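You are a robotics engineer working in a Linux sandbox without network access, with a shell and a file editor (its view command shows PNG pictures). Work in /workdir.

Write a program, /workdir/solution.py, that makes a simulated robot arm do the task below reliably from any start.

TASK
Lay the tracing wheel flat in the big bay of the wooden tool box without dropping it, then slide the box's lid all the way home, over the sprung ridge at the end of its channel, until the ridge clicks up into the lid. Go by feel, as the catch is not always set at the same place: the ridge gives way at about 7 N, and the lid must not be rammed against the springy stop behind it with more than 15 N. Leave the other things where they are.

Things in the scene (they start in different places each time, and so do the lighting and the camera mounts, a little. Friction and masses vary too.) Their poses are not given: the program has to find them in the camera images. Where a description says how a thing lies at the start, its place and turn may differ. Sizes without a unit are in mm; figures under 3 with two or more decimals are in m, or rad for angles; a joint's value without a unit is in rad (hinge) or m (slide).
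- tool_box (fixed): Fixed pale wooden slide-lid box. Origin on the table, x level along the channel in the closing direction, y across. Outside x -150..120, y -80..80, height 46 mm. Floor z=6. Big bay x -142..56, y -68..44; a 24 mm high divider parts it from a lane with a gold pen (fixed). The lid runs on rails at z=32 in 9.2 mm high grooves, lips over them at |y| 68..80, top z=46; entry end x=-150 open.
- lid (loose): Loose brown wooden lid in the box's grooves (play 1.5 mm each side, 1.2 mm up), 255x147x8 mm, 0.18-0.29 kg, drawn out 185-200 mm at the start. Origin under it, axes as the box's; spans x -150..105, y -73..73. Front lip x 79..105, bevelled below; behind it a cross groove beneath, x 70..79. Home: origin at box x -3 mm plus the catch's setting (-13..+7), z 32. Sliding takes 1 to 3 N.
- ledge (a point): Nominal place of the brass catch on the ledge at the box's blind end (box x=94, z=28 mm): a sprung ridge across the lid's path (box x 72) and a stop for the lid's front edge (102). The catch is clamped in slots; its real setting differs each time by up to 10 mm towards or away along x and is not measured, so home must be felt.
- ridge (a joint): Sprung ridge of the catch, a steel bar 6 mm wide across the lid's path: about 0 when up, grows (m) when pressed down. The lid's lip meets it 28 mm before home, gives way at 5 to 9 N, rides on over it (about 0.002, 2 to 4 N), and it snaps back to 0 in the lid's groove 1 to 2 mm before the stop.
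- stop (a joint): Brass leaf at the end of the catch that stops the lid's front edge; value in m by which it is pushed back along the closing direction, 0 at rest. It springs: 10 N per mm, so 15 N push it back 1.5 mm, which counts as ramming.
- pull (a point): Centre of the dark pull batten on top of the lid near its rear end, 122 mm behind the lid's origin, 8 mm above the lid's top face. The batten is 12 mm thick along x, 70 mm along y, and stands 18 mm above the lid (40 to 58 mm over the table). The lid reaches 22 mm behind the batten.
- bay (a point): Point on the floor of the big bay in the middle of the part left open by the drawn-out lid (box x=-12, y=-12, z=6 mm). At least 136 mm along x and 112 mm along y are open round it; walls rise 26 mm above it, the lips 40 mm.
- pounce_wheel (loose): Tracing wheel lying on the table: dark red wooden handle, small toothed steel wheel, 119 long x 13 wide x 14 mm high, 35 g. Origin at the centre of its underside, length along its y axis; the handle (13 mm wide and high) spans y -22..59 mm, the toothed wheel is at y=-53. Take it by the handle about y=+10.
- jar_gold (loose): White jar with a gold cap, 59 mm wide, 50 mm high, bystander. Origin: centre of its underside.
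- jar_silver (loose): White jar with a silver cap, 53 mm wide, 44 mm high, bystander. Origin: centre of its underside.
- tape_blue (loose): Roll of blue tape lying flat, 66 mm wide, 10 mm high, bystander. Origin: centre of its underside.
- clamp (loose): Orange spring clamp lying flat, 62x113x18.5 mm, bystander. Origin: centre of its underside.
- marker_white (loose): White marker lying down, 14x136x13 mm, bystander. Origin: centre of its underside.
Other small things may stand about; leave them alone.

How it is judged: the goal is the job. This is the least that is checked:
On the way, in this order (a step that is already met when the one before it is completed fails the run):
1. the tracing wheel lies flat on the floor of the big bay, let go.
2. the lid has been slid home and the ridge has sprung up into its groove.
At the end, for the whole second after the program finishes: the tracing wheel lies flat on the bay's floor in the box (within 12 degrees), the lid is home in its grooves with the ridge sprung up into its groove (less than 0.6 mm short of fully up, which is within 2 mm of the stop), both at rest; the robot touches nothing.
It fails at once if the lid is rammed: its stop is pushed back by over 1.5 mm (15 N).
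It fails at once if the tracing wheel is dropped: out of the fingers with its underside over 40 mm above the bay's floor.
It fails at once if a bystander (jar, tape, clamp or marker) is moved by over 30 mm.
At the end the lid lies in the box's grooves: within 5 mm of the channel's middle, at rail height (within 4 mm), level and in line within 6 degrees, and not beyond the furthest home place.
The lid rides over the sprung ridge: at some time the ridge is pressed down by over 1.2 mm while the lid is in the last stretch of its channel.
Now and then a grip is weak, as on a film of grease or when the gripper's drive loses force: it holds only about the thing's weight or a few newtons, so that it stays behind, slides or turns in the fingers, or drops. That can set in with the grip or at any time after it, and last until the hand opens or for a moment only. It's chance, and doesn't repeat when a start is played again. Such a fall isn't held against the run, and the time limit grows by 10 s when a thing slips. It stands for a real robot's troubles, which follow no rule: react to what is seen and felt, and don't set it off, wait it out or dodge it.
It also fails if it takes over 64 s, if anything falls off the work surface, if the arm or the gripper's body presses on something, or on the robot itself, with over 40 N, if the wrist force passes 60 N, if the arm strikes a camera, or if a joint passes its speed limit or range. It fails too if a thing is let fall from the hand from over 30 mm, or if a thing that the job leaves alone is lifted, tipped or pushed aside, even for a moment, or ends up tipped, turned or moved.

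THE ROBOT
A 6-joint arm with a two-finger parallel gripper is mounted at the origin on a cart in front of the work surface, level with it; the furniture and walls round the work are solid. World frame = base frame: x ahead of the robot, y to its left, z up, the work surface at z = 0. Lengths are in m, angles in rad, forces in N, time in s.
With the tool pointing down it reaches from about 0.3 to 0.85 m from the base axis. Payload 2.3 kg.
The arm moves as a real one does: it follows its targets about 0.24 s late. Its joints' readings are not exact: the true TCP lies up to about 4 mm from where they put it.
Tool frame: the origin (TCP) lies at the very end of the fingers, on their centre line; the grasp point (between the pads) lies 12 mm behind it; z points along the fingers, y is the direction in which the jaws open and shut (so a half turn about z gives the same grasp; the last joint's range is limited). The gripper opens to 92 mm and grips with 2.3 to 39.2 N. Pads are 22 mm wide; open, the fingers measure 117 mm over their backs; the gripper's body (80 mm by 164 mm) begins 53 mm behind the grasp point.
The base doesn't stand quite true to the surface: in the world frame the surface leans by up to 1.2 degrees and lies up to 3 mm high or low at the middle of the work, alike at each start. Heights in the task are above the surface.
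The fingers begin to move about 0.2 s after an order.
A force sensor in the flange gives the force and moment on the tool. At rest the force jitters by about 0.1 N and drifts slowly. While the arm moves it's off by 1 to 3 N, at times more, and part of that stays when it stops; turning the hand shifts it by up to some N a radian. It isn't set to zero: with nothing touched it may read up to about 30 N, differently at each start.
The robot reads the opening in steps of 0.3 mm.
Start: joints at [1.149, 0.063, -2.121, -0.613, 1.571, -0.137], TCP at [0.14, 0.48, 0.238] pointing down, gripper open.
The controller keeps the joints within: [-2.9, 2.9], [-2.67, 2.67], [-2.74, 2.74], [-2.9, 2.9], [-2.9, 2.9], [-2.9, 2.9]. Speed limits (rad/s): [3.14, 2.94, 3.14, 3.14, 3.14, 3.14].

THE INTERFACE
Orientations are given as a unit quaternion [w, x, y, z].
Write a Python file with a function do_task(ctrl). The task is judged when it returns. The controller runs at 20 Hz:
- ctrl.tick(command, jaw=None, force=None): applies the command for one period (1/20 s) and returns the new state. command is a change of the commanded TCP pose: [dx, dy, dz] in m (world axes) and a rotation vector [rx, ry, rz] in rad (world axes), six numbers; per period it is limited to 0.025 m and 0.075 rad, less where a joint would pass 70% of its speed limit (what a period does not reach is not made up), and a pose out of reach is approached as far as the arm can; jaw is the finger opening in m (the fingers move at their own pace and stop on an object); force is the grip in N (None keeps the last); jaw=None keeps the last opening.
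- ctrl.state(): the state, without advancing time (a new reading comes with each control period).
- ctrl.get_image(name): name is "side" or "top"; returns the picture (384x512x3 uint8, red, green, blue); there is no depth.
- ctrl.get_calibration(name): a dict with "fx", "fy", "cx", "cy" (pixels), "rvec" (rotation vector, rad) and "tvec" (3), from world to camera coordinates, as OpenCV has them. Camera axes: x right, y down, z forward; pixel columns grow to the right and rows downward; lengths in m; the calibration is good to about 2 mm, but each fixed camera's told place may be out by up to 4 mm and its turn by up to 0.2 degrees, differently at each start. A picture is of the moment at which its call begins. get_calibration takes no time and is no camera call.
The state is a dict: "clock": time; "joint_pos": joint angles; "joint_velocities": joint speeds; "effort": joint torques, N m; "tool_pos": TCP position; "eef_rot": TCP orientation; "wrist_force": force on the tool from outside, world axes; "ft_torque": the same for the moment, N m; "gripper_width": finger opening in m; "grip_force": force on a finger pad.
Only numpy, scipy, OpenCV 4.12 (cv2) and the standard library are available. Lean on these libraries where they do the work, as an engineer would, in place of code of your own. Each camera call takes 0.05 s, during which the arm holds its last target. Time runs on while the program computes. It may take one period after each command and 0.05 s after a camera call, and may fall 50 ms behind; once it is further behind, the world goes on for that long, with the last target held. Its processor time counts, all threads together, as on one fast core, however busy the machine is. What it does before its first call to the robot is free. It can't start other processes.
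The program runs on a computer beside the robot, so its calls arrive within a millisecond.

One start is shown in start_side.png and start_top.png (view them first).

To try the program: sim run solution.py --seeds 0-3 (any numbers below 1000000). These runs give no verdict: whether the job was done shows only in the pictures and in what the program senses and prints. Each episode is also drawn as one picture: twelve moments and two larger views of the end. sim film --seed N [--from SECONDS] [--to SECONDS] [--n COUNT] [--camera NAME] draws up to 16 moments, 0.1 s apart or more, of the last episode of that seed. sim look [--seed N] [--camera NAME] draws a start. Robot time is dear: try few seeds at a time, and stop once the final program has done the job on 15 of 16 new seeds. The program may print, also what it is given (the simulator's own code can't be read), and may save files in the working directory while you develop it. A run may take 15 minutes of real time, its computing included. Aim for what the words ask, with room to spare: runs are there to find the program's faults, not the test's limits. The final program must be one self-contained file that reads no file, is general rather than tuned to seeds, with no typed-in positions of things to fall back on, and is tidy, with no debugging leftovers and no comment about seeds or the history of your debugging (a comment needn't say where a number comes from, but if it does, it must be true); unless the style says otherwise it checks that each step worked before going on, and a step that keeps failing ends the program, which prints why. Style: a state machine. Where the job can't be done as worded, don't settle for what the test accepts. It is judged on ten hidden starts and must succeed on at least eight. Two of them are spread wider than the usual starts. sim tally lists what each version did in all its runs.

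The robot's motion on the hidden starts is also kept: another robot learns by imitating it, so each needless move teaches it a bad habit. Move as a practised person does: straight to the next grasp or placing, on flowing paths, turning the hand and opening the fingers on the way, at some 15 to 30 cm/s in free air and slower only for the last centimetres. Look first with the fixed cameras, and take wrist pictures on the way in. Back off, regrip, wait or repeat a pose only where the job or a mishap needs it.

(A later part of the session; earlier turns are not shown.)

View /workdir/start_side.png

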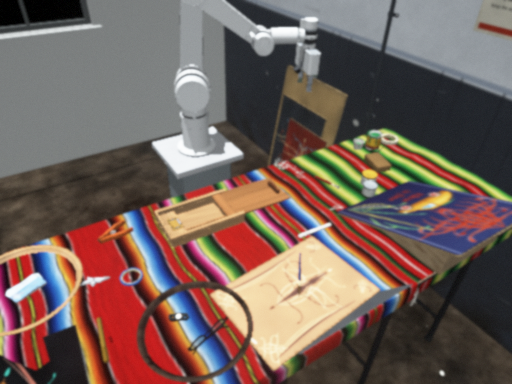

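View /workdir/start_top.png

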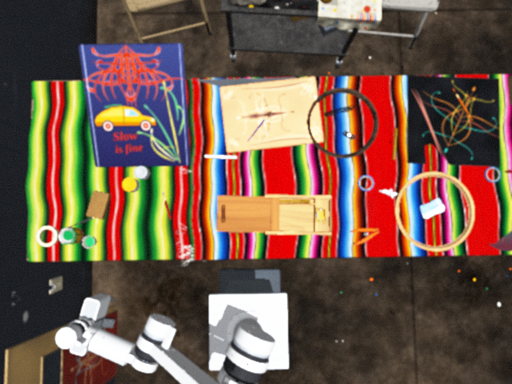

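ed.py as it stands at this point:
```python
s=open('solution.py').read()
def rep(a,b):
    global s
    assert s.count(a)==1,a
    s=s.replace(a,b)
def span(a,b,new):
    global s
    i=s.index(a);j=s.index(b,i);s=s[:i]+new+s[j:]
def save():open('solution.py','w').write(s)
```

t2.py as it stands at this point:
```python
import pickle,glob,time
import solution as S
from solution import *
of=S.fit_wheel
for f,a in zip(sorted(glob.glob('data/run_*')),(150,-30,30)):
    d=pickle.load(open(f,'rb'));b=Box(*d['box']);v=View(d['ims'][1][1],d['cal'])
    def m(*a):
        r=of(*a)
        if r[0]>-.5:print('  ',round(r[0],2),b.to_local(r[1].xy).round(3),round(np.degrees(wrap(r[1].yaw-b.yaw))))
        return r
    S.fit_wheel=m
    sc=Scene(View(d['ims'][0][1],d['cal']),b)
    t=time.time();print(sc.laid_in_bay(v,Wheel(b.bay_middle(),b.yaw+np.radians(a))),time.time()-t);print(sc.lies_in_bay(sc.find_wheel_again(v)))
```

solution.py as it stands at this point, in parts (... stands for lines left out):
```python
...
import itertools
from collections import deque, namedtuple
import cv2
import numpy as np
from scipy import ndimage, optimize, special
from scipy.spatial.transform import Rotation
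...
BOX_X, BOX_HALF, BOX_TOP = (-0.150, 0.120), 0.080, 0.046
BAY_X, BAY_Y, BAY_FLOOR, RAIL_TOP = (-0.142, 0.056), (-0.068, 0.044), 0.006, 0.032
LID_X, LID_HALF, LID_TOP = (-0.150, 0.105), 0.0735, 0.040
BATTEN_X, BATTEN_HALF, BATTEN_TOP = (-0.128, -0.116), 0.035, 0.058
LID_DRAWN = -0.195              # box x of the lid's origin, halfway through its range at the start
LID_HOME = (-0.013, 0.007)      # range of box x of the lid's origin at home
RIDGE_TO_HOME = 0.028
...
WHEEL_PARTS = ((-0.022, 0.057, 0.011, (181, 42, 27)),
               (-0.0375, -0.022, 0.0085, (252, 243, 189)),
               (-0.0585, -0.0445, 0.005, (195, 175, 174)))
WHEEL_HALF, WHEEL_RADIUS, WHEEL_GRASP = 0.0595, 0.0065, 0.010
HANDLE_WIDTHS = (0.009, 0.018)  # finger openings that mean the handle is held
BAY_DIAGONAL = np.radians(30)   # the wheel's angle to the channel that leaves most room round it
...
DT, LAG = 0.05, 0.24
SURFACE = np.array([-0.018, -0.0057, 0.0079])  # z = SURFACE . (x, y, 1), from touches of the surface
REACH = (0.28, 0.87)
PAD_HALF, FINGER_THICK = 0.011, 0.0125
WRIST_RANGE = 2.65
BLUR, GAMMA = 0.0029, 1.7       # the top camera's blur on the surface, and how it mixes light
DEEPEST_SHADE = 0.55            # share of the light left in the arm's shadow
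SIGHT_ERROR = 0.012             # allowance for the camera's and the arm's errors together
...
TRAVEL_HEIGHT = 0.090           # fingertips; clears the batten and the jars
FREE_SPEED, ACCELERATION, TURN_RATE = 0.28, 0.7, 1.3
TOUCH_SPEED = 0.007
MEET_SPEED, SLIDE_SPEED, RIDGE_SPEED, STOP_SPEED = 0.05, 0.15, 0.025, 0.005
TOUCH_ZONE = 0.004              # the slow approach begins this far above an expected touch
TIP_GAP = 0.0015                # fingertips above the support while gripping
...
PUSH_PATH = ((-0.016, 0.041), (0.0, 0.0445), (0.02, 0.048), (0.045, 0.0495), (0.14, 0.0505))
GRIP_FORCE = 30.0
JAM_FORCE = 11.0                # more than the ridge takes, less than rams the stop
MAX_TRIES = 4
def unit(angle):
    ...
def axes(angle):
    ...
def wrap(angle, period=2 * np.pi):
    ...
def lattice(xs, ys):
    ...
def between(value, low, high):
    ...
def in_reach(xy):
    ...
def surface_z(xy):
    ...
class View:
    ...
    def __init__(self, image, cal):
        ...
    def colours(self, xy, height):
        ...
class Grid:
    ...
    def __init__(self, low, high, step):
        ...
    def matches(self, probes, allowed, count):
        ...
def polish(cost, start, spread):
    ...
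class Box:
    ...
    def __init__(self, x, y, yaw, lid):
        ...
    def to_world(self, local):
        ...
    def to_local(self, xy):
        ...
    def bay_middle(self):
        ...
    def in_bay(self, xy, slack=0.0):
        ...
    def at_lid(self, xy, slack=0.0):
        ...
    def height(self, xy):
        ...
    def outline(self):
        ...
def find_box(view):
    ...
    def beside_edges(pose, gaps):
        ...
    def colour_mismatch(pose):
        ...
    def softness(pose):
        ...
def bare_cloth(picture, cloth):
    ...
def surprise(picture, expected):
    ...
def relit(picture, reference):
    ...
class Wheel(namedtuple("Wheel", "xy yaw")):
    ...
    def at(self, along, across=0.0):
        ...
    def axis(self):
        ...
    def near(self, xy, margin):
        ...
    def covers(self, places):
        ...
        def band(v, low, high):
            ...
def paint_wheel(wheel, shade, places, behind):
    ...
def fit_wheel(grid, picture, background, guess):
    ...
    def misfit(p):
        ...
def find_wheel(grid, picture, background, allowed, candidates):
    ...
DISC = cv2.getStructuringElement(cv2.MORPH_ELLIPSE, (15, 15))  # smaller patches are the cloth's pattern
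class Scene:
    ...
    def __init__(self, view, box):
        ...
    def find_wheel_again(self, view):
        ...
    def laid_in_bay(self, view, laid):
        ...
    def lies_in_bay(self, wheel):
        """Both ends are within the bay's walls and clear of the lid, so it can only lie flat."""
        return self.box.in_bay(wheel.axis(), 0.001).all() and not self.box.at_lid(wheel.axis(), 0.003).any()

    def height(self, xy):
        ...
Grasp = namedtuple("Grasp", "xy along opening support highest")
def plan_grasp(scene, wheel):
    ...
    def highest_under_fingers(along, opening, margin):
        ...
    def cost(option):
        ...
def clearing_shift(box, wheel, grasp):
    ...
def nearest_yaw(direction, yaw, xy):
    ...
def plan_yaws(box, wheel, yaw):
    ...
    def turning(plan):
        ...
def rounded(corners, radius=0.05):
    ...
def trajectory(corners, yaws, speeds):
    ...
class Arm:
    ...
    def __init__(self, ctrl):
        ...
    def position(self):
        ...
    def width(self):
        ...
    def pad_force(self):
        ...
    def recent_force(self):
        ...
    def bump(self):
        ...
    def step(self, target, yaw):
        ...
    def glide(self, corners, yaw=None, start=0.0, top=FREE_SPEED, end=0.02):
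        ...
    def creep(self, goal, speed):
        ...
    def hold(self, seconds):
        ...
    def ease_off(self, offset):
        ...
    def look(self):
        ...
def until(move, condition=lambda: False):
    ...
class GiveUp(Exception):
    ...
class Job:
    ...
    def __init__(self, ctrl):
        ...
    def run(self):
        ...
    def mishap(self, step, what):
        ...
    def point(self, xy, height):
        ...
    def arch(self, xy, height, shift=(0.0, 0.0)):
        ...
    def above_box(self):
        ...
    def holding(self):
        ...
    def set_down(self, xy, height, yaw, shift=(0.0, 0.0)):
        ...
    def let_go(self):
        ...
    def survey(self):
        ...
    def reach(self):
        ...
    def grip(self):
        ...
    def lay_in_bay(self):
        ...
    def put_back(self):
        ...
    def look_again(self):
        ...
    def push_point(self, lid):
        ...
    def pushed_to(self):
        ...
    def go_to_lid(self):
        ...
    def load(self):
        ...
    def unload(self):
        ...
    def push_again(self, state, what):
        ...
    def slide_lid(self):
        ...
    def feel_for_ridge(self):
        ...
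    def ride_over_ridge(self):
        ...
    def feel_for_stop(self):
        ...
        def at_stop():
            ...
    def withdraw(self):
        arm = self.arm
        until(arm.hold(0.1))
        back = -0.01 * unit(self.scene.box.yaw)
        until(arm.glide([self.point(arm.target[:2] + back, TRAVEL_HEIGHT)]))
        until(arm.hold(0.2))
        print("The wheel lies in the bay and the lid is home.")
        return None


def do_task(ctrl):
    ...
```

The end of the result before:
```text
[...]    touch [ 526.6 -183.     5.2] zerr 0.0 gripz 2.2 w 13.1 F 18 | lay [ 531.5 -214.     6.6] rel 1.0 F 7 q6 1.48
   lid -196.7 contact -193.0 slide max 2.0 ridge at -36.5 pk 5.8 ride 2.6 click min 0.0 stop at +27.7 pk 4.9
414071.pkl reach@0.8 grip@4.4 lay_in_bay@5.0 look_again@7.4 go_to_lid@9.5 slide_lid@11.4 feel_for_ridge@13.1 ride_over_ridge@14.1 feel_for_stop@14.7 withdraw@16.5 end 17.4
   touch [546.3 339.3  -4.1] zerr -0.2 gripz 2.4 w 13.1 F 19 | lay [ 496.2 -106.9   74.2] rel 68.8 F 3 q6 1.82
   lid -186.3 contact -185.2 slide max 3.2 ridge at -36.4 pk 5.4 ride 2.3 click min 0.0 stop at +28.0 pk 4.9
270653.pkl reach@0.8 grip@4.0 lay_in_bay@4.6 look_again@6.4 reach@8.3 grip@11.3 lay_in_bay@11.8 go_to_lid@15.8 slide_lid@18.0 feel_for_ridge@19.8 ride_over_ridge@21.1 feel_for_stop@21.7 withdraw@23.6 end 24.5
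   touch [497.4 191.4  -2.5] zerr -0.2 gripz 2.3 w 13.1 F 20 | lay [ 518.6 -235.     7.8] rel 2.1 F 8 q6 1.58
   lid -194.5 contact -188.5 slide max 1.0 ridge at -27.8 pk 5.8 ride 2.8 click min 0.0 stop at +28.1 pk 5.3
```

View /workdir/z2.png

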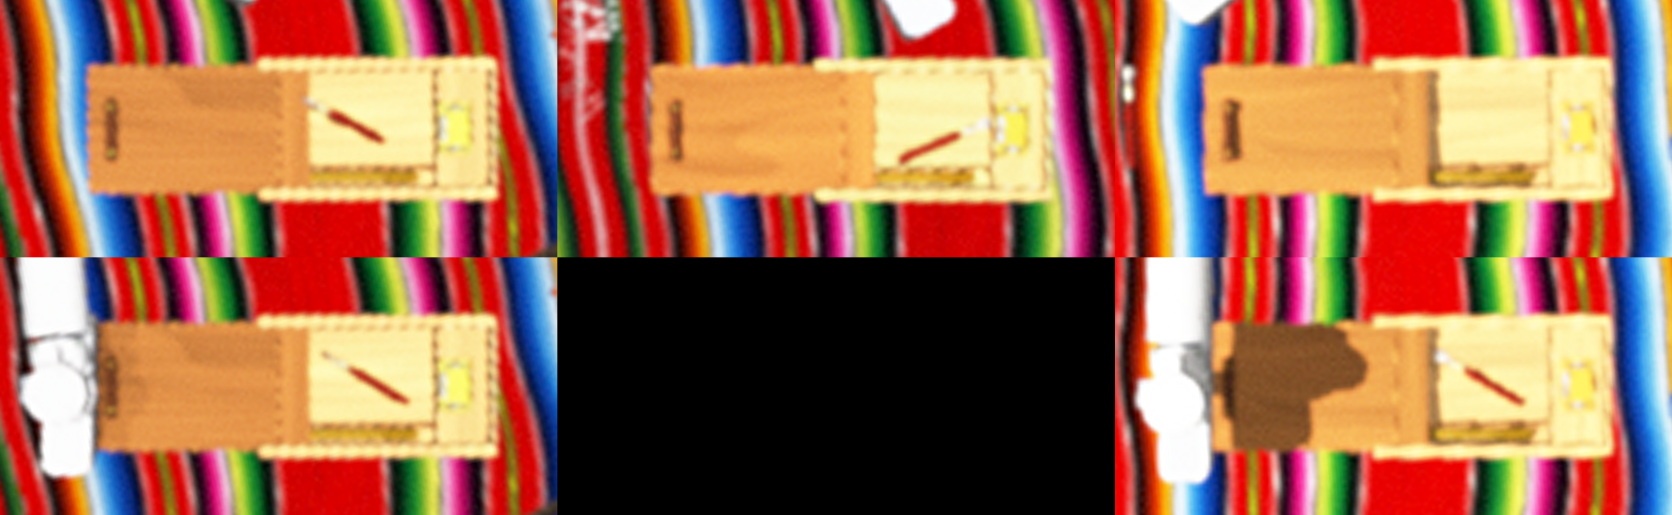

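```bash
cd /workdir; python3 - <<'E'
from ed import *
rep("self.box.in_bay(wheel.axis(), 0.001)","self.box.in_bay(wheel.axis(), -0.001)")
rep("        until(arm.hold(0.1))\n        back","        back")
save()
E
awk 'length>118{print FNR": "length}' solution.py; sed -n '1,62p;215,800p' solution.py
```

```text
262: 121
336: 122
558: 119
"""Lay the tracing wheel in the tool box's big bay, then slide the lid home by feel.

The top camera gives the poses of the box, its lid and the wheel. Heights are found by a light
touch, and the lid's home by the feel of the ridge and the stop. Units: m, rad, N, s.
"""
import itertools
from collections import deque, namedtuple

import cv2
import numpy as np
from scipy import ndimage, optimize, special
from scipy.spatial.transform import Rotation

cv2.setNumThreads(1)

# The box, in its own frame; the lid and its batten, from the lid's origin.
BOX_X, BOX_HALF, BOX_TOP = (-0.150, 0.120), 0.080, 0.046
BAY_X, BAY_Y, BAY_FLOOR, RAIL_TOP = (-0.142, 0.056), (-0.068, 0.044), 0.006, 0.032
LID_X, LID_HALF, LID_TOP = (-0.150, 0.105), 0.0735, 0.040
BATTEN_X, BATTEN_HALF, BATTEN_TOP = (-0.128, -0.116), 0.035, 0.058
LID_DRAWN = -0.195              # box x of the lid's origin, halfway through its range at the start
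LID_HOME = (-0.013, 0.007)      # range of box x of the lid's origin at home
RIDGE_TO_HOME = 0.028

# The wheel as seen from above: (from y, to y, width, colour) of handle, ferrule and toothed disc.
WHEEL_PARTS = ((-0.022, 0.057, 0.011, (181, 42, 27)),
               (-0.0375, -0.022, 0.0085, (252, 243, 189)),
               (-0.0585, -0.0445, 0.005, (195, 175, 174)))
WHEEL_HALF, WHEEL_RADIUS, WHEEL_GRASP = 0.0595, 0.0065, 0.010
HANDLE_WIDTHS = (0.009, 0.018)  # finger openings that mean the handle is held
BAY_DIAGONAL = np.radians(30)   # the wheel's angle to the channel that leaves most room round it

# The robot and its cell.
DT, LAG = 0.05, 0.24
SURFACE = np.array([-0.018, -0.0057, 0.0079])  # z = SURFACE . (x, y, 1), from touches of the surface
REACH = (0.28, 0.87)
PAD_HALF, FINGER_THICK = 0.011, 0.0125
WRIST_RANGE = 2.65
BLUR, GAMMA = 0.0029, 1.7       # the top camera's blur on the surface, and how it mixes light
DEEPEST_SHADE = 0.55            # share of the light left in the arm's shadow
SIGHT_ERROR = 0.012             # allowance for the camera's and the arm's errors together

# Motion.
TRAVEL_HEIGHT = 0.090           # fingertips; clears the batten and the jars
FREE_SPEED, ACCELERATION, TURN_RATE = 0.28, 0.7, 1.3
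TOUCH_SPEED = 0.007
MEET_SPEED, SLIDE_SPEED, RIDGE_SPEED, STOP_SPEED = 0.05, 0.15, 0.025, 0.005
TOUCH_ZONE = 0.004              # the slow approach begins this far above an expected touch
TIP_GAP = 0.0015                # fingertips above the support while gripping
# (lid's travel, fingertips' height). The drawn-out lid droops and rises as it goes in; fingers
# that did not rise faster would hold it down by friction and wedge it in its grooves.
PUSH_PATH = ((-0.016, 0.041), (0.0, 0.0445), (0.02, 0.048), (0.045, 0.0495), (0.14, 0.0505))
GRIP_FORCE = 30.0
JAM_FORCE = 11.0                # more than the ridge takes, less than rams the stop
MAX_TRIES = 4


def unit(angle):
    return np.array([np.cos(angle), np.sin(angle)])


def axes(angle):

    def softness(pose):
        inner, outer = beside_edges(pose, (-0.002, 0.002))
        return -np.linalg.norm(inner - outer, axis=-1).mean()

    pose = polish(colour_mismatch, (*xy, yaw, LID_DRAWN), (0.006, 0.006, 0.03, 0.006))
    for slide in ((*unit(pose[2]), 0, -1), (0, 0, 0, 1)):  # the box alone, then the lid alone
        pose = min(pose + np.outer(np.linspace(-0.02, 0.02, 21), slide), key=colour_mismatch)
    pose = polish(softness, pose, (0.001, 0.001, 0.005, 0.001))
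    return Box(*pose)


def bare_cloth(picture, cloth):
    """The striped cloth without the small things on it: a median taken along the wavy stripes."""
    d_row, d_col = (cv2.Sobel(picture, -1, *order) for order in ((0, 1), (1, 0)))
    rr, rc, cc = ((a * b).sum(-1) for a, b in ((d_row, d_row), (d_row, d_col), (d_col, d_col)))
    weight = (cloth & (rr < 0.2 * cc)) / np.sqrt(cc + 1e3)
    rc, cc = (cv2.GaussianBlur(np.float32(m * weight), None, sigmaX=12, sigmaY=3) for m in (rc, cc))
    slope = -rc / (cc + 1e-3)
    samples = [np.where(cloth[..., None], picture, np.float32(np.nan))]
    for step in (-4, 4):
        row, col = np.indices(cloth.shape, np.float32)
        for _ in range(9):
            col = col + step * cv2.remap(slope, col, row + step / 2, cv2.INTER_LINEAR)
            row = row + step
            samples.append(cv2.remap(samples[0], col, row, cv2.INTER_LINEAR, borderValue=(np.nan,) * 3))
    ranked = np.sort(np.stack(samples, -1))
    median = np.take_along_axis(ranked, np.isfinite(ranked).sum(-1, keepdims=True) // 2, -1)[..., 0]
    return np.where(cloth[..., None], median, picture)


def surprise(picture, expected):
    """Robust cost, per pixel, of a difference in colour."""
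    return np.log1p(((picture - expected) ** 2).sum(-1) / 20.0 ** 2)


def relit(picture, reference):
    """The picture with its broad light and shade made like the reference's."""
    gain = (picture.sum(-1) + 10) / (reference.sum(-1) + 10)
    gain = cv2.medianBlur(np.uint8(gain.clip(0.4, 2) * 120), 21)
    return (picture * (np.float32(120) / gain[..., None])).clip(0, 255)


class Wheel(namedtuple("Wheel", "xy yaw")):
    """The wheel's origin, and the direction from its toothed disc to the end of its handle."""

    def at(self, along, across=0.0):
        return self.xy + np.multiply.outer(along, unit(self.yaw)) + np.multiply.outer(across, unit(self.yaw + np.pi / 2))

    def axis(self):
        return self.at(np.linspace(-WHEEL_HALF, WHEEL_HALF, 13))

    def near(self, xy, margin):
        along, across = np.moveaxis(abs((xy - self.xy) @ axes(self.yaw).T), -1, 0)
        return (along < WHEEL_HALF + margin) & (across < WHEEL_RADIUS + margin)

    def covers(self, places):
        """For each part, the share that it has in the blurred picture of each place."""
        def band(v, low, high):
            return special.ndtr((v - low) / BLUR) - special.ndtr((v - high) / BLUR)

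        along, across = ((places - self.xy) @ axes(self.yaw).T).T
        return [band(along, low, high) * band(across, -width / 2, width / 2) for low, high, width, _ in WHEEL_PARTS]


def paint_wheel(wheel, shade, places, behind):
    """Colours of the places with the wheel, dimmed by shade, lying on the colours behind."""
    light = behind ** GAMMA
    return (light + sum(cover[:, None] * (np.multiply(colour, shade) ** GAMMA - light)
                        for cover, (*_, colour) in zip(wheel.covers(places), WHEEL_PARTS))) ** (1 / GAMMA)


def fit_wheel(grid, picture, background, guess):
    """Score and pose of the wheel near guess that best explains the picture. Over 0 counts as seen."""
    near = guess.near(grid.xy, 0.014)
    places, seen, behind = grid.xy[near], picture[near], background[near]

    def misfit(p):
        return surprise(seen, paint_wheel(Wheel(p[:2], p[2]), np.clip(p[3], DEEPEST_SHADE, 1.1), places, behind))

    fit = polish(lambda p: misfit(p).sum(), (*guess.xy, guess.yaw, 0.95), (0.003, 0.003, 0.06, -0.15))
    wheel, left = Wheel(fit[:2], fit[2]), misfit(fit)
    explained = surprise(seen, behind) - left
    handle, ferrule = (cover ** 4 / (np.sum(cover ** 4) + 1e-9) for cover in wheel.covers(places)[:2])
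    area = grid.step ** 2 / 1e-3
    return area * explained.sum() + 0.5 * ferrule @ explained - 2.7 * left.mean() - 0.9 * handle @ left + 0.7, wheel


def find_wheel(grid, picture, background, allowed, candidates):
    """The wheel that best explains how the picture differs from the background. None if not seen."""
    change = surprise(picture, background)
    unexplained = np.minimum(change, surprise(picture, cv2.medianBlur(np.uint8(picture), 15)) + 0.7)
    probes = [(change * allowed, lattice(np.linspace(-0.05, 0.05, 5), (-0.014, 0.014)), -0.4)]
    for (low, high, _, colour), count, weight in zip(WHEEL_PARTS, (12, 1, 1), (0.7, 0.22, 0.08)):
        misfit = np.min([surprise(picture, background + share * (np.float32(colour) * shade - background))
                         for share, shade in ((0.6, 1), (0.88, 1), (0.8, 0.7))], 0)
        points = lattice(np.linspace(low, high, count + 2)[1:-1], (0,))
        probes.append(((unexplained - misfit) * allowed, points, weight))
    score, wheel = max((fit_wheel(grid, picture, background, Wheel(xy, yaw))
                        for _, xy, yaw in grid.matches(probes, allowed, candidates)), key=lambda fit: fit[0])
    return wheel if score > 0 else None


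DISC = cv2.getStructuringElement(cv2.MORPH_ELLIPSE, (15, 15))  # smaller patches are the cloth's pattern


class Scene:
    """What the first picture shows: the box, the wheel, and the background without the wheel."""

    def __init__(self, view, box):
        self.box, self.first_view = box, view
        self.grid = Grid((0.25, -0.75), (0.85, 0.75), 0.003)
        heights = box.height(self.grid.xy)
        self.sight_heights = heights + WHEEL_RADIUS
        picture = view.colours(self.grid.xy, self.sight_heights)
        cloth = ~ndimage.binary_dilation(heights > 0, iterations=2)
        picture = relit(picture, bare_cloth(picture, cloth))
        bare = bare_cloth(picture, cloth)
        self.first_wheel = find_wheel(self.grid, picture, bare, cloth & in_reach(self.grid.xy), 10)
        if self.first_wheel is not None:
            self.background = np.where(self.first_wheel.near(self.grid.xy, 0.008)[..., None], bare, picture)
            self.things = ndimage.binary_opening(cv2.medianBlur(np.uint8(surprise(self.background, bare) > 1.5), 7), DISC)

    def find_wheel_again(self, view):
        picture = view.colours(self.grid.xy, self.sight_heights)
        return find_wheel(self.grid, relit(picture, self.background), self.background, in_reach(self.grid.xy), 10)

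    def laid_in_bay(self, view, laid):
        """A quick look at the place where the wheel was laid."""
        grid = Grid(laid.xy - 0.08, laid.xy + 0.08, 0.003)
        picture, empty = (v.colours(grid.xy, BAY_FLOOR + WHEEL_RADIUS) for v in (view, self.first_view))
        wheel = find_wheel(grid, relit(picture, empty), empty, laid.near(grid.xy, 0.03), 1)
        if wheel is None:
            return False
        if abs(wrap(wheel.yaw - laid.yaw)) > np.pi / 2:  # on pale wood little but the handle shows
            wheel = Wheel(wheel.at(sum(WHEEL_PARTS[0][:2])), wheel.yaw + np.pi)
        return self.lies_in_bay(wheel)

    def lies_in_bay(self, wheel):
        """Both ends are within the bay's walls and clear of the lid, so it can only lie flat."""
        return self.box.in_bay(wheel.axis(), -0.001).all() and not self.box.at_lid(wheel.axis(), 0.003).any()

    def height(self, xy):
        """Height of whatever stands at the places; unknown things count as high as the box."""
        cells = (xy - self.grid.xy[0, 0]) / self.grid.step
        things = ndimage.map_coordinates(self.things, cells.T, order=0)
        return np.maximum(self.box.height(xy), things * BOX_TOP)


# ----------------------------------------------------------------------------------- planning

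Grasp = namedtuple("Grasp", "xy along opening support highest")


def plan_grasp(scene, wheel):
    """The place on the handle, and the finger opening, that leave the fingers most room."""
    support = scene.box.height(wheel.at(np.linspace(-0.005, 0.02, 6))).max()
    square = lattice(np.linspace(-1, 1, 9), np.linspace(-1, 1, 17))

    def highest_under_fingers(along, opening, margin):
        spread = square * (PAD_HALF + margin, opening / 2 + FINGER_THICK + margin)
        return scene.height(wheel.at(along + spread[:, 0], spread[:, 1])).max()

    def cost(option):
        along, opening = option
        crowding = sum(highest_under_fingers(along, opening, margin) > support + 0.004
                       for margin in (0.002, 0.006, 0.010, 0.014))
        return crowding + 55 * abs(along - WHEEL_GRASP) - 30 * opening

    along, opening = min(lattice(WHEEL_GRASP + np.linspace(-0.02, 0.03, 6), (0.046, 0.038, 0.030)), key=cost)
    return Grasp(wheel.at(along), along, opening, support, max(support, highest_under_fingers(along, opening, 0.008)))


def clearing_shift(box, wheel, grasp):
    """The least level shift that takes the wheel's ends out from under the lid's edge before it is lifted."""
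    if grasp.support < LID_TOP:
        directions = [box.axes[0]] if box.in_bay(wheel.xy) else [*box.axes, *-box.axes]
        for distance, direction in itertools.product(np.arange(0, 0.05, 0.005), directions):
            if not box.at_lid(wheel.axis() + distance * direction, SIGHT_ERROR).any():
                return distance * direction
    return np.zeros(2)


def nearest_yaw(direction, yaw, xy):
    """The hand's yaw along direction, either way round, that is nearest to yaw and suits the wrist."""
    options = direction + np.pi * np.arange(-4, 5)
    options = options[abs(np.arctan2(xy[1], xy[0]) - options) < WRIST_RANGE]
    return options[abs(options - yaw).argmin()]


def plan_yaws(box, wheel, yaw):
    """The hand's yaws for grasping and for laying down that need the least turning."""
    def turning(plan):
        grasp, lay = plan
        return abs(grasp - yaw) + 2 * abs(lay - grasp) + abs(nearest_yaw(box.yaw, lay, box.origin) - lay)

    grasps = {nearest_yaw(wheel.yaw, yaw + side, wheel.xy) for side in (-np.pi / 2, np.pi / 2)}
    return min(((grasp, nearest_yaw(box.yaw + slant, grasp, box.bay_middle()))
                for grasp in grasps for slant in (-BAY_DIAGONAL, BAY_DIAGONAL)), key=turning)


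def rounded(corners, radius=0.05):
    """Closely spaced points on a polyline with rounded corners, and the distance to each."""
    points, u = [corners[0]], np.linspace(0, 1, 25)[:, None]
    for before, corner, after in zip(corners, corners[1:], corners[2:]):
        a, b = (corner + (p - corner) * min(0.5, radius / max(np.linalg.norm(p - corner), 1e-9))
                for p in (before, after))
        points.extend((1 - u) ** 2 * a + 2 * u * (1 - u) * corner + u ** 2 * b)
    points = np.array(points + [corners[-1]])
    length = np.r_[0, np.cumsum(np.linalg.norm(np.diff(points, axis=0), axis=1))]
    distance = np.linspace(0, length[-1], int(length[-1] / 0.0005) + 3)
    return np.stack([np.interp(distance, length, column) for column in points.T], 1), distance


def trajectory(corners, yaws, speeds):
    """Points (x, y, z, yaw), one per period. speeds are those at the start, at most and at the end."""
    points, distance = rounded(np.array(corners, float))
    length, step = distance[-1], max(distance[1], 1e-9)
    level = np.r_[0, np.cumsum(np.linalg.norm(np.diff(points[:, :2], axis=0), axis=1))] + 0.02 * distance
    share = level / max(level[-1], 1e-9)  # the hand turns while it moves level
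    yaw = yaws[0] + (yaws[1] - yaws[0]) * (share + share ** 2 * (3 - 2 * share)) / 2
    bend = np.linalg.norm(np.gradient(np.gradient(points, step, axis=0), step, axis=0), axis=1)
    limit = np.minimum.reduce([np.sqrt(1.2 / (ndimage.uniform_filter1d(bend, 21) + 1e-3)),
                               TURN_RATE / (abs(np.gradient(yaw, step)) + 1e-6),
                               speeds[2] + 6 * (length - distance)]).clip(0, speeds[1])
< truncated lines 291-294 >
...limit ** 2 + gain)[::-1])[::-1] - gain).clip(1e-8))
    time = np.r_[0, np.cumsum(2 * step / (speed[1:] + speed[:-1]))]
    ticks = np.linspace(0, time[-1], int(time[-1] / DT) + 2)[1:]
    return np.stack([np.interp(ticks, time, column) for column in (*points.T, yaw)], 1)


# ---------------------------------------------------------------------------------------- arm

class Arm:
    """The arm with its hand pointing down. Its moves are generators that yield after each period."""

    def __init__(self, ctrl):
        self.ctrl = ctrl
        self.state = ctrl.state()
        self.target = np.array(self.state["tool_pos"])
        self.rotation = Rotation.from_quat(self.state["eef_rot"], scalar_first=True)
        x_axis = self.rotation.apply([1, 0, 0])
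        self.yaw = np.arctan2(x_axis[1], x_axis[0])
        self.jaw = None
        self.forces = deque([np.array(self.state["wrist_force"])], maxlen=10)

    @property
    def position(self):
        return np.array(self.state["tool_pos"])

    @property
    def width(self):
        return self.state["gripper_width"]

    @property
    def pad_force(self):
        return self.state["grip_force"]

    def recent_force(self):
        return np.median(self.forces, 0)

    def bump(self):
        """Sudden rise of the upward force on the hand."""
        return self.forces[-1][2] - self.recent_force()[2]

    def step(self, target, yaw):
        rotation = Rotation.from_euler("xz", [np.pi, yaw])
        command = np.r_[target - self.target, (rotation * self.rotation.inv()).as_rotvec()]
        self.state = self.ctrl.tick(command, jaw=self.jaw, force=GRIP_FORCE)
        self.target, self.rotation, self.yaw = np.array(target), rotation, yaw
        self.forces.append(np.array(self.state["wrist_force"]))

    def glide(self, corners, yaw=None, start=0.0, top=FREE_SPEED, end=0.02):
        yaws = (self.yaw, self.yaw if yaw is None else yaw)
        for point in trajectory([self.target, *corners], yaws, (start, top, end)):
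            self.step(point[:3], point[3])
            yield

    def creep(self, goal, speed):
        start, distance = self.target, np.linalg.norm(goal - self.target)
        for target in np.linspace(start, goal, int(distance / (speed * DT)) + 2)[1:]:
            self.step(target, self.yaw)
            yield

    def hold(self, seconds):
        for _ in range(round(seconds / DT)):
            self.step(self.target, self.yaw)
            yield

    def ease_off(self, offset):
        """Take back the lead that the target has over the arm, and move by offset."""
        lead, away = self.target - self.position, offset / np.linalg.norm(offset)
        self.step(self.target + away * min(max(-lead @ away, 0) + offset @ away, 0.024), self.yaw)

    def look(self):
        return View(self.ctrl.get_image("top"), self.ctrl.get_calibration("top"))


def until(move, condition=lambda: False):
    """Carry out a move. True if the condition cut it short."""
    return any(condition() for _ in move)


# ------------------------------------------------------------------------------ state machine

class GiveUp(Exception):
    pass


class Job:
    """Each state is a method that does one step, checks it and returns the next state."""

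    def __init__(self, ctrl):
        self.arm = Arm(ctrl)
        self.scene = self.wheel = self.grasp = self.lay_yaw = None
        self.seen_in_bay = False
        self.z_error = 0.0      # felt height of the surface less the expected one
        self.home = None        # the lid's home, reckoned from where it met the ridge
        self.free_force = None  # the wrist's reading before the push
        self.loads = []
        self.mishaps = {}

    def run(self):
        state = self.survey
        try:
            while state is not None:
                state = state()
        except GiveUp as reason:
            print(f"Giving up: {reason}.")

    def mishap(self, step, what):
        self.mishaps[step] = self.mishaps.get(step, 0) + 1
        if self.mishaps[step] >= MAX_TRIES:
            raise GiveUp(f"{step} failed {MAX_TRIES} times; the last time {what}")
        print(f"{self.arm.state['clock']:.1f} s, {step}: {what}.")

    def point(self, xy, height):
        return np.array([*xy, surface_z(xy) + self.z_error + height])

    def arch(self, xy, height, shift=(0.0, 0.0)):
        """Corners of a path that rises to travel height, after a low shift if any, crosses and comes straight down."""
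        here = self.arm.target
        corners = [here + (*shift, 0.008)] if np.any(shift) else []
        top = self.point(here[:2] + shift, TRAVEL_HEIGHT)
        if here[2] < top[2] - 0.005:
            corners.append(top)
        return corners + [self.point(xy, TRAVEL_HEIGHT), self.point(xy, height)]

    def above_box(self):
        return self.arm.position[2] > self.point(self.arm.position[:2], BOX_TOP)[2]

    def holding(self):
        return between(self.arm.width, *HANDLE_WIDTHS)

    def set_down(self, xy, height, yaw, shift=(0.0, 0.0)):
        """Carry the wheel to xy and lower it until it is felt to land. False if it is lost on the way."""
        arm = self.arm
        expected = height + TIP_GAP
        touched = (until(arm.glide(self.arch(xy, expected + TOUCH_ZONE, shift), yaw, end=TOUCH_SPEED),
                         lambda: not self.holding() or arm.bump() > 7)
                   or until(arm.creep(self.point(xy, expected - 2 * TOUCH_ZONE), TOUCH_SPEED),
                            lambda: not self.holding() or arm.bump() > 3))
        if touched and self.holding():
            arm.ease_off(np.array([0, 0, 0.0003]))
        return self.holding()

    def let_go(self):
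        """Open the fingers clear of the handle."""
        arm = self.arm
        arm.jaw = 0.034
        if not until(arm.hold(1.5), lambda: arm.width > 0.019):
            raise GiveUp("the fingers do not open")

    # The states.

    def survey(self):
        arm = self.arm
        view = arm.look()
        box = find_box(view)
        if box is not None:
            self.scene = Scene(view, box)
            self.wheel = self.scene.first_wheel
        if self.wheel is not None:
            return self.reach
        self.mishap("looking", f"the {'tool box' if box is None else 'tracing wheel'} was not seen")
        swing = Rotation.from_euler("z", 0.3)  # the arm's shadow may lie on it
        until(arm.glide([swing.apply(arm.target)], arm.yaw + 0.3))
        until(arm.hold(LAG))
        return self.survey

    def reach(self):
        """Bring the open fingers down round the handle until their tips touch what it lies on."""
        arm = self.arm
        self.grasp = grasp = plan_grasp(self.scene, self.wheel)
        yaw, self.lay_yaw = plan_yaws(self.scene.box, self.wheel, arm.yaw)
        support = grasp.support
        arm.jaw = grasp.opening
        touched = (until(arm.glide(self.arch(grasp.xy, grasp.highest + TOUCH_ZONE), yaw, end=TOUCH_SPEED),
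                         lambda: arm.pad_force > 0.5 or arm.bump() > 7)
                   or until(arm.creep(self.point(grasp.xy, support - 3 * TOUCH_ZONE), TOUCH_SPEED),
                            lambda: arm.pad_force > 0.5 or arm.bump() > 3))
        above = arm.position[2] - self.point(grasp.xy, support)[2]
        if touched:
            arm.ease_off(np.array([0, 0, TIP_GAP]))
        if above > 0.03 or (not touched and support == 0):
            self.mishap("reaching", "the fingers did not find the surface under the wheel")
            return self.look_again
        if support == 0 and -3 * TOUCH_ZONE < above < 1.5 * TOUCH_ZONE:
            self.z_error += above
        return self.grip

    def grip(self):
        arm = self.arm
        arm.jaw = 0.0
        if until(arm.hold(1.2), self.holding):
            until(arm.hold(0.15), lambda: arm.pad_force > 0.6 * GRIP_FORCE)
        if self.holding() and arm.pad_force > 0.6 * GRIP_FORCE:
            return self.lay_in_bay
        if self.holding():
            self.mishap("gripping", "the grip was weak")
            self.let_go()
            return self.grip
        self.mishap("gripping", "the handle was not between the fingers")
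        arm.jaw = self.grasp.opening
        until(arm.hold(0.4))
        return self.look_again

    def lay_in_bay(self):
        arm = self.arm
        laid = Wheel(self.scene.box.bay_middle(), self.wheel.yaw + self.lay_yaw - arm.yaw)
        xy = laid.at(self.grasp.along)
        if not self.set_down(xy, BAY_FLOOR, self.lay_yaw, clearing_shift(self.scene.box, self.wheel, self.grasp)):
            self.mishap("carrying", "the wheel slipped from the fingers")
            return self.look_again
        if np.linalg.norm(arm.position - self.point(xy, BAY_FLOOR)) > 0.014:
            self.mishap("laying down", "the wheel met something above the bay's floor")
            return self.put_back
        self.let_go()
        self.wheel, self.seen_in_bay = laid, False
        return self.go_to_lid

    def put_back(self):
        """Lay the wheel on the free spot where it first lay, to take it afresh."""
        first = self.scene.first_wheel
        xy = first.at(WHEEL_GRASP)
        if self.set_down(xy, 0.0, nearest_yaw(first.yaw, self.arm.yaw, xy)):
            if self.arm.position[2] - self.point(xy, 0.0)[2] > 0.03:
                raise GiveUp("the wheel cannot be laid down without dropping it")
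            self.let_go()
        return self.look_again

    def look_again(self):
        """Draw the hand back out of the camera's way and find the wheel wherever it lies."""
        arm = self.arm
        xy = arm.target[:2]
        rise = [self.point(xy, TRAVEL_HEIGHT)] if arm.target[2] < TRAVEL_HEIGHT - 0.02 else []
        swing = 0.0 if self.wheel is not None else 0.4  # the arm may have hidden it from the last look
        aside = 0.33 * unit(np.arctan2(xy[1], xy[0]) + swing)
        for _ in arm.glide(rise + [self.point(aside, 0.22)], arm.yaw + swing):
            if self.above_box():
                arm.jaw = 0.046
        until(arm.hold(LAG))
        self.wheel = self.scene.find_wheel_again(arm.look())
        if self.wheel is None:
            self.mishap("looking", "the tracing wheel was not seen")
            return self.look_again
        self.seen_in_bay = self.scene.lies_in_bay(self.wheel)
        return self.go_to_lid if self.seen_in_bay else self.reach

    def push_point(self, lid):
        """Where the shut fingers touch the back of the batten when the lid's origin is at box x = lid."""
        box = self.scene.box
        height = np.interp(lid - box.lid, *zip(*PUSH_PATH))
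        return self.point(box.to_world([lid + BATTEN_X[0] - PAD_HALF, 0.0]), height)

    def pushed_to(self):
        """The inverse of push_point, for where the arm is."""
        return self.scene.box.to_local(self.arm.position[:2])[0] - BATTEN_X[0] + PAD_HALF

    def go_to_lid(self):
        """Put the shut fingers behind the batten, and see that the wheel lies in the bay."""
        arm, box = self.arm, self.scene.box
        travel, height = PUSH_PATH[0]
        xy = self.push_point(box.lid + travel)[:2]
        for _ in arm.glide(self.arch(xy, height), nearest_yaw(box.yaw, arm.yaw, box.origin), end=0.03):
            if self.above_box():
                arm.jaw = 0.0
            if arm.bump() > 7:
                arm.ease_off(np.array([0, 0, 0.01]))
                self.mishap("reaching the lid", "the fingers met something")
                return self.look_again
        if not (self.seen_in_bay or self.scene.laid_in_bay(arm.look(), self.wheel)):
            self.mishap("laying down", "the wheel was not seen lying in the bay")
            return self.look_again
        self.free_force = arm.recent_force()
        return self.slide_lid

    def load(self):
        """The push on the lid. The two pads share it; the noisier wrist sensor backs them up."""
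        wrist = (self.free_force - self.arm.forces[-1])[:2] @ unit(self.scene.box.yaw)
        self.loads.append(max(2 * self.arm.pad_force, wrist - 2.5))
        return self.loads[-1]

    def unload(self):
        self.arm.ease_off(np.r_[-0.002 * unit(self.scene.box.yaw), 0.0])

    def push_again(self, state, what):
        self.unload()
        self.mishap("sliding the lid", what)
        until(self.arm.hold(0.4))
        return state

    def slide_lid(self):
        """Meet the batten gently, then push the lid briskly to just short of where the ridge can be."""
        arm, drawn = self.arm, self.scene.box.lid
        lids = [drawn + travel for travel, _ in PUSH_PATH[1:-1]] + [LID_HOME[0] - RIDGE_TO_HOME - SIGHT_ERROR]
        for leg, speeds in ((lids[:2], (0.03, MEET_SPEED, MEET_SPEED)),
                            (lids[2:], (MEET_SPEED, SLIDE_SPEED, RIDGE_SPEED))):
            corners = [self.push_point(lid) for lid in leg if lid > self.pushed_to()]
            if corners and until(arm.glide(corners, None, *speeds), lambda: self.load() > JAM_FORCE):
                return self.push_again(self.slide_lid, "it jammed in its channel")
        return self.feel_for_ridge

    def feel_for_ridge(self):
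        sliding = np.median(self.loads[-6:])
        farthest = LID_HOME[1] - RIDGE_TO_HOME + SIGHT_ERROR + RIDGE_SPEED * LAG
        if not until(self.arm.creep(self.push_point(farthest), RIDGE_SPEED), lambda: self.load() > sliding + 2.2):
            self.unload()
            raise GiveUp("the ridge was not felt where it can be")
        self.home = self.pushed_to() + RIDGE_TO_HOME
        return self.ride_over_ridge

    def ride_over_ridge(self):
        if until(self.arm.creep(self.push_point(self.home - 0.007), RIDGE_SPEED), lambda: self.load() > JAM_FORCE):
            return self.push_again(self.ride_over_ridge, "it stuck on the ridge")
        return self.feel_for_stop

    def feel_for_stop(self):
        """Creep on through the click, where the load falls away, until the stop makes it rise."""
        riding, since = np.median(self.loads[-6:]), len(self.loads)

        def at_stop():
            load = self.load()
            due = self.pushed_to() > self.home - 0.004
            return load > (max(min(self.loads[since:]) + 2.5, 3.5) if due else max(riding + 3.5, 7.0))

        stopped = until(self.arm.creep(self.push_point(self.home + 0.007), STOP_SPEED), at_stop)
        clicked = min(self.loads[since:]) < 0.6 * riding
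        if not stopped:
            self.unload()
            raise GiveUp("the stop was not felt behind the ridge")
        if not (clicked or self.pushed_to() > self.home - 0.002):
            return self.push_again(self.feel_for_stop, "it stopped short of home without a click")
        self.unload()
        return self.withdraw

    def withdraw(self):
        arm = self.arm
        back = -0.01 * unit(self.scene.box.yaw)
        until(arm.glide([self.point(arm.target[:2] + back, TRAVEL_HEIGHT)]))
        until(arm.hold(0.2))
        print("The wheel lies in the bay and the lid is home.")
        return None


def do_task(ctrl):
    Job(ctrl).run()
```

```bash
cd /workdir; python3 - <<'E'
from ed import *
span("DISC = cv2","class Scene","")
rep("""            self.things = ndimage.binary_opening(cv2.medianBlur(np.uint8(surprise(self.background, bare) > 1.5), 7), DISC)
""","""            foreign = cv2.medianBlur(np.uint8(surprise(self.background, bare) > 1.5), 7)
            disc = cv2.getStructuringElement(cv2.MORPH_ELLIPSE, (15, 15))  # less is the cloth's own pattern
            self.things = ndimage.binary_opening(foreign, disc)
""")
rep("""the wheel, and the background without the wheel.""","""the wheel, other things, and the background without the wheel.""")
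rep("        return self.xy + np.multiply.outer(along, unit(self.yaw)) + np.multiply.outer(across, unit(self.yaw + np.pi / 2))",
"        return self.xy + np.stack(np.broadcast_arrays(along, across), -1) @ axes(self.yaw)")
rep("Corners of a path that rises to travel height, after a low shift if any, crosses and comes straight down.","Corners of a path: a low shift if any, up to travel height, across, and straight down.")
rep("# The states.","# The states, in order, each followed by its helpers where it has any.") if 0 else None
s=__import__('ed')
i=s.s.index("    def push_point");j=s.s.index("    def go_to_lid");A=s.s[i:j];s.s=s.s[:i]+s.s[j:]
i=s.s.index("    def load(self)");j=s.s.index("    def slide_lid");B=s.s[i:j];s.s=s.s[:i]+s.s[j:]
rep("    # The states.\n",A+B+"    # The states.\n")
rep('''    def survey(self):
''','''    def survey(self):
        """Find the box and the wheel before moving."""
''')
rep('''    def grip(self):
''','''    def grip(self):
        """Shut the fingers and feel that they hold the handle firmly."""
''')
rep('''    def lay_in_bay(self):
''','''    def lay_in_bay(self):
        """Carry the wheel over, land it slantwise in the middle of the open bay and let go."""
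''')
rep('''    def feel_for_ridge(self):
''','''    def feel_for_ridge(self):
        """Push slowly until the load rises. The ridge's place tells where home is."""
''')
save()
E
python3 tv.py | tail -2; python3 t2.py | grep -v '^  '; sim run solution.py --seeds 1000-1007
```

```text
 [ 14.     1.56  -1.04  -9.  ]] 
min 0.30511194131810127 maxfalse 1.0284399820220789 flip margin 0.5963445165394239 -0.20324258827969288 -0.18346605412772943
True 0.04339337348937988
True
True 0.037841796875
True
True 0.03829145431518555
True
seed 1000: ran (19.34 s, 0.69 s of it while the program computed)
  peaks (forces smoothed over 0.04 s; joint_speed as a share of its limit): {'wrist_N': 18.92, 'joint_speed': 0.5}
  printed:
    The wheel lies in the bay and the lid is home.
seed 1001: ran (18.17 s, 0.68 s of it while the program computed)
  peaks (forces smoothed over 0.04 s; joint_speed as a share of its limit): {'wrist_N': 26.02, 'joint_speed': 0.37}
  printed:
    The wheel lies in the bay and the lid is home.
seed 1002: ran (18.13 s, 0.63 s of it while the program computed)
  peaks (forces smoothed over 0.04 s; joint_speed as a share of its limit): {'wrist_N': 14.86, 'joint_speed': 0.26}
  printed:
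    The wheel lies in the bay and the lid is home.
seed 1003: ran (19.56 s, 0.61 s of it while the program computed)
  peaks (forces smoothed over 0.04 s; joint_speed as a share of its limit): {'wrist_N': 17.3, 'joint_speed': 0.32}
  printed:
    The wheel lies in the bay and the lid is home.
seed 1004: ran (18.23 s, 0.63 s of it while the program computed)
  peaks (forces smoothed over 0.04 s; joint_speed as a share of its limit): {'wrist_N': 15.1, 'joint_speed': 0.34}
  printed:
    The wheel lies in the bay and the lid is home.
seed 1005: ran (17.62 s, 0.62 s of it while the program computed)
  peaks (forces smoothed over 0.04 s; joint_speed as a share of its limit): {'wrist_N': 18.98, 'joint_speed': 0.34}
  printed:
    The wheel lies in the bay and the lid is home.
seed 1006: ran (19.38 s, 0.73 s of it while the program computed)
  peaks (forces smoothed over 0.04 s; joint_speed as a share of its limit): {'wrist_N': 19.37, 'joint_speed': 0.36}
  printed:
    The wheel lies in the bay and the lid is home.
seed 1007: ran (25.39 s, 0.99 s of it while the program computed)
  peaks (forces smoothed over 0.04 s; joint_speed as a share of its limit): {'wrist_N': 16.54, 'joint_speed': 0.37}
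  printed:
    5.3 s, carrying: the wheel slipped from the fingers.
    The wheel lies in the bay and the lid is home.
seed 1000 drawn, picture: /workdir/pics/film_30_1000.png
seed 1001 drawn, picture: /workdir/pics/film_30_1001.png
seed 1002 drawn, picture: /workdir/pics/film_30_1002.png
seed 1003 drawn, picture: /workdir/pics/film_30_1003.png
seed 1004 drawn, picture: /workdir/pics/film_30_1004.png
seed 1005 drawn, picture: /workdir/pics/film_30_1005.png
seed 1006 drawn, picture: /workdir/pics/film_30_1006.png
seed 1007 drawn, picture: /workdir/pics/film_30_1007.png
8 run
```

```bash
cd /workdir; sim run solution.py --seeds 1008-1015 | grep -v drawn; sim tally; python3 -c "
import cv2,glob,numpy as np
T=[]
for s in range(1000,1016):
    im=cv2.imread(sorted(glob.glob(f'pics/film_*_{s}.png'))[-1]);a=im[800:1010,60:480];b=im[225:450,900:1200][60:170,60:200];c=im[450:675,0:300][60:170,60:200]
    t=np.hstack([a,np.vstack([b,c])[:210]]);cv2.putText(t,str(s),(2,16),0,.6,(255,255,255),2);T.append(t)
T+=[T[0]*0]*2
cv2.imwrite('z1.png',np.vstack([np.hstack(T[i:i+3]) for i in range(0,18,3)]))"
```

View /workdir/z1.png

```text
seed 1008: ran (18.16 s, 0.71 s of it while the program computed)
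  peaks (forces smoothed over 0.04 s; joint_speed as a share of its limit): {'wrist_N': 16.02, 'joint_speed': 0.36}
  printed:
    The wheel lies in the bay and the lid is home.
seed 1009: ran (18.17 s, 0.72 s of it while the program computed)
  peaks (forces smoothed over 0.04 s; joint_speed as a share of its limit): {'wrist_N': 20.9, 'joint_speed': 0.31}
  printed:
    The wheel lies in the bay and the lid is home.
seed 1010: ran (18.54 s, 0.69 s of it while the program computed)
  peaks (forces smoothed over 0.04 s; joint_speed as a share of its limit): {'wrist_N': 15.86, 'joint_speed': 0.23}
  printed:
    The wheel lies in the bay and the lid is home.
seed 1011: ran (19.64 s, 0.69 s of it while the program computed)
  peaks (forces smoothed over 0.04 s; joint_speed as a share of its limit): {'wrist_N': 19.97, 'joint_speed': 0.33}
  printed:
    The wheel lies in the bay and the lid is home.
seed 1012: ran (19.53 s, 0.63 s of it while the program computed)
  peaks (forces smoothed over 0.04 s; joint_speed as a share of its limit): {'wrist_N': 16.79, 'joint_speed': 0.29}
  printed:
    The wheel lies in the bay and the lid is home.
seed 1013: ran (19.24 s, 0.59 s of it while the program computed)
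  peaks (forces smoothed over 0.04 s; joint_speed as a share of its limit): {'wrist_N': 18.43, 'joint_speed': 0.35}
  printed:
    The wheel lies in the bay and the lid is home.
seed 1014: ran (19.73 s, 0.68 s of it while the program computed)
  peaks (forces smoothed over 0.04 s; joint_speed as a share of its limit): {'wrist_N': 15.19, 'joint_speed': 0.26}
  printed:
    The wheel lies in the bay and the lid is home.
seed 1015: ran (18.98 s, 0.73 s of it while the program computed)
  peaks (forces smoothed over 0.04 s; joint_speed as a share of its limit): {'wrist_N': 18.93, 'joint_speed': 0.37}
  printed:
    The wheel lies in the bay and the lid is home.
8 run
version 1, cap.py: 4 runs, on seeds 0-3; peak wrist force 0 N, highest fall 0 mm, largest shift of a thing to be left alone 0 mm
version 2, exp.py: 1 runs, on seeds 0; peak wrist force 58 N, highest fall 0 mm, largest shift of a thing to be left alone 0 mm
version 3, dev.py: 3 runs, on seeds 1-3; peak wrist force 22 N, highest fall 0 mm, largest shift of a thing to be left alone 0 mm
version 4, dev.py: 6 runs, on seeds 3,14,59,83,90,106; peak wrist force 21 N, highest fall 0 mm, largest shift of a thing to be left alone 0 mm
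version 5, dev.py: 2 runs, on seeds 3,14; peak wrist force 19 N, highest fall 0 mm, largest shift of a thing to be left alone 0 mm
version 6, devf.py: 3 runs, on seeds 5-7; peak wrist force 20 N, highest fall 32 mm, largest shift of a thing to be left alone 0 mm
version 7, devf.py: 3 runs, on seeds 2,7-8; peak wrist force 22 N, highest fall 60 mm, largest shift of a thing to be left alone 0 mm
version 8, solution.py as it stands: 16 runs, on seeds 1000-1015; peak wrist force 26 N, highest fall 2 mm, largest shift of a thing to be left alone 0 mm
```

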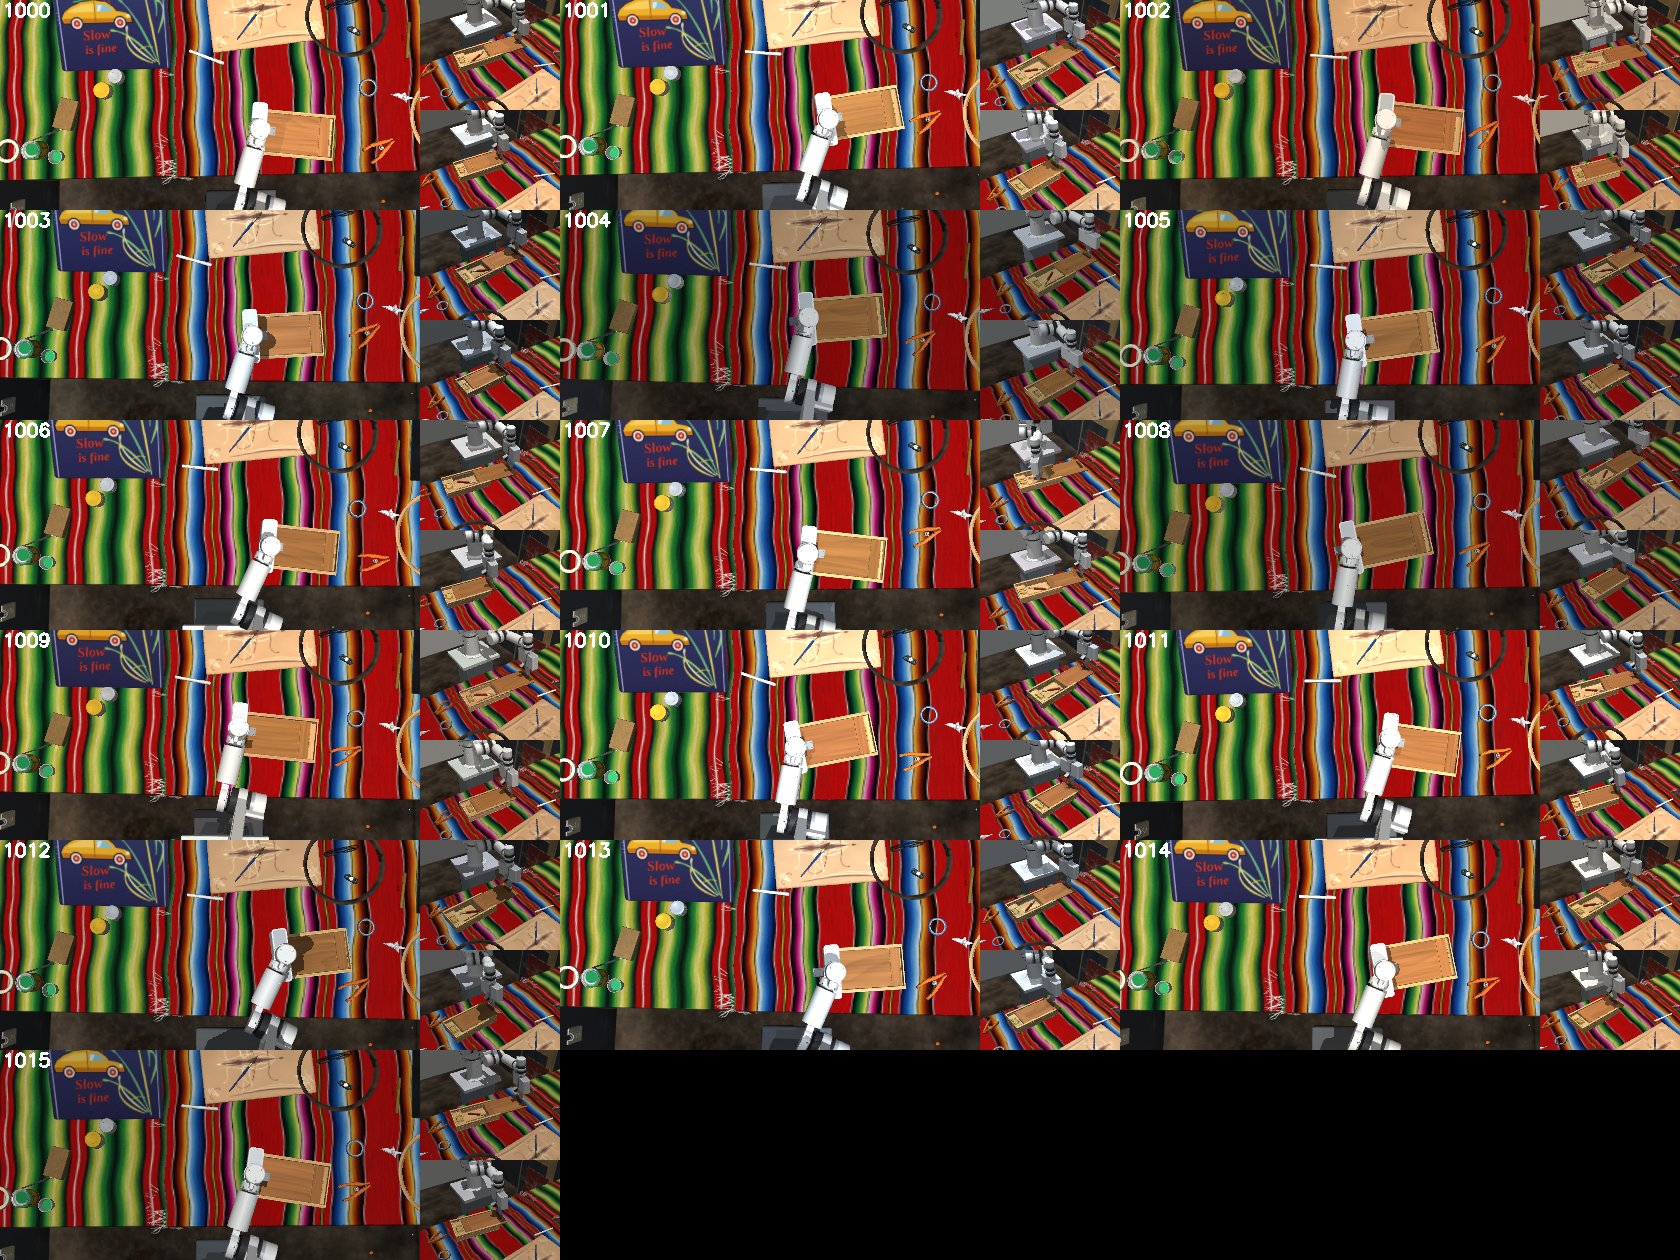

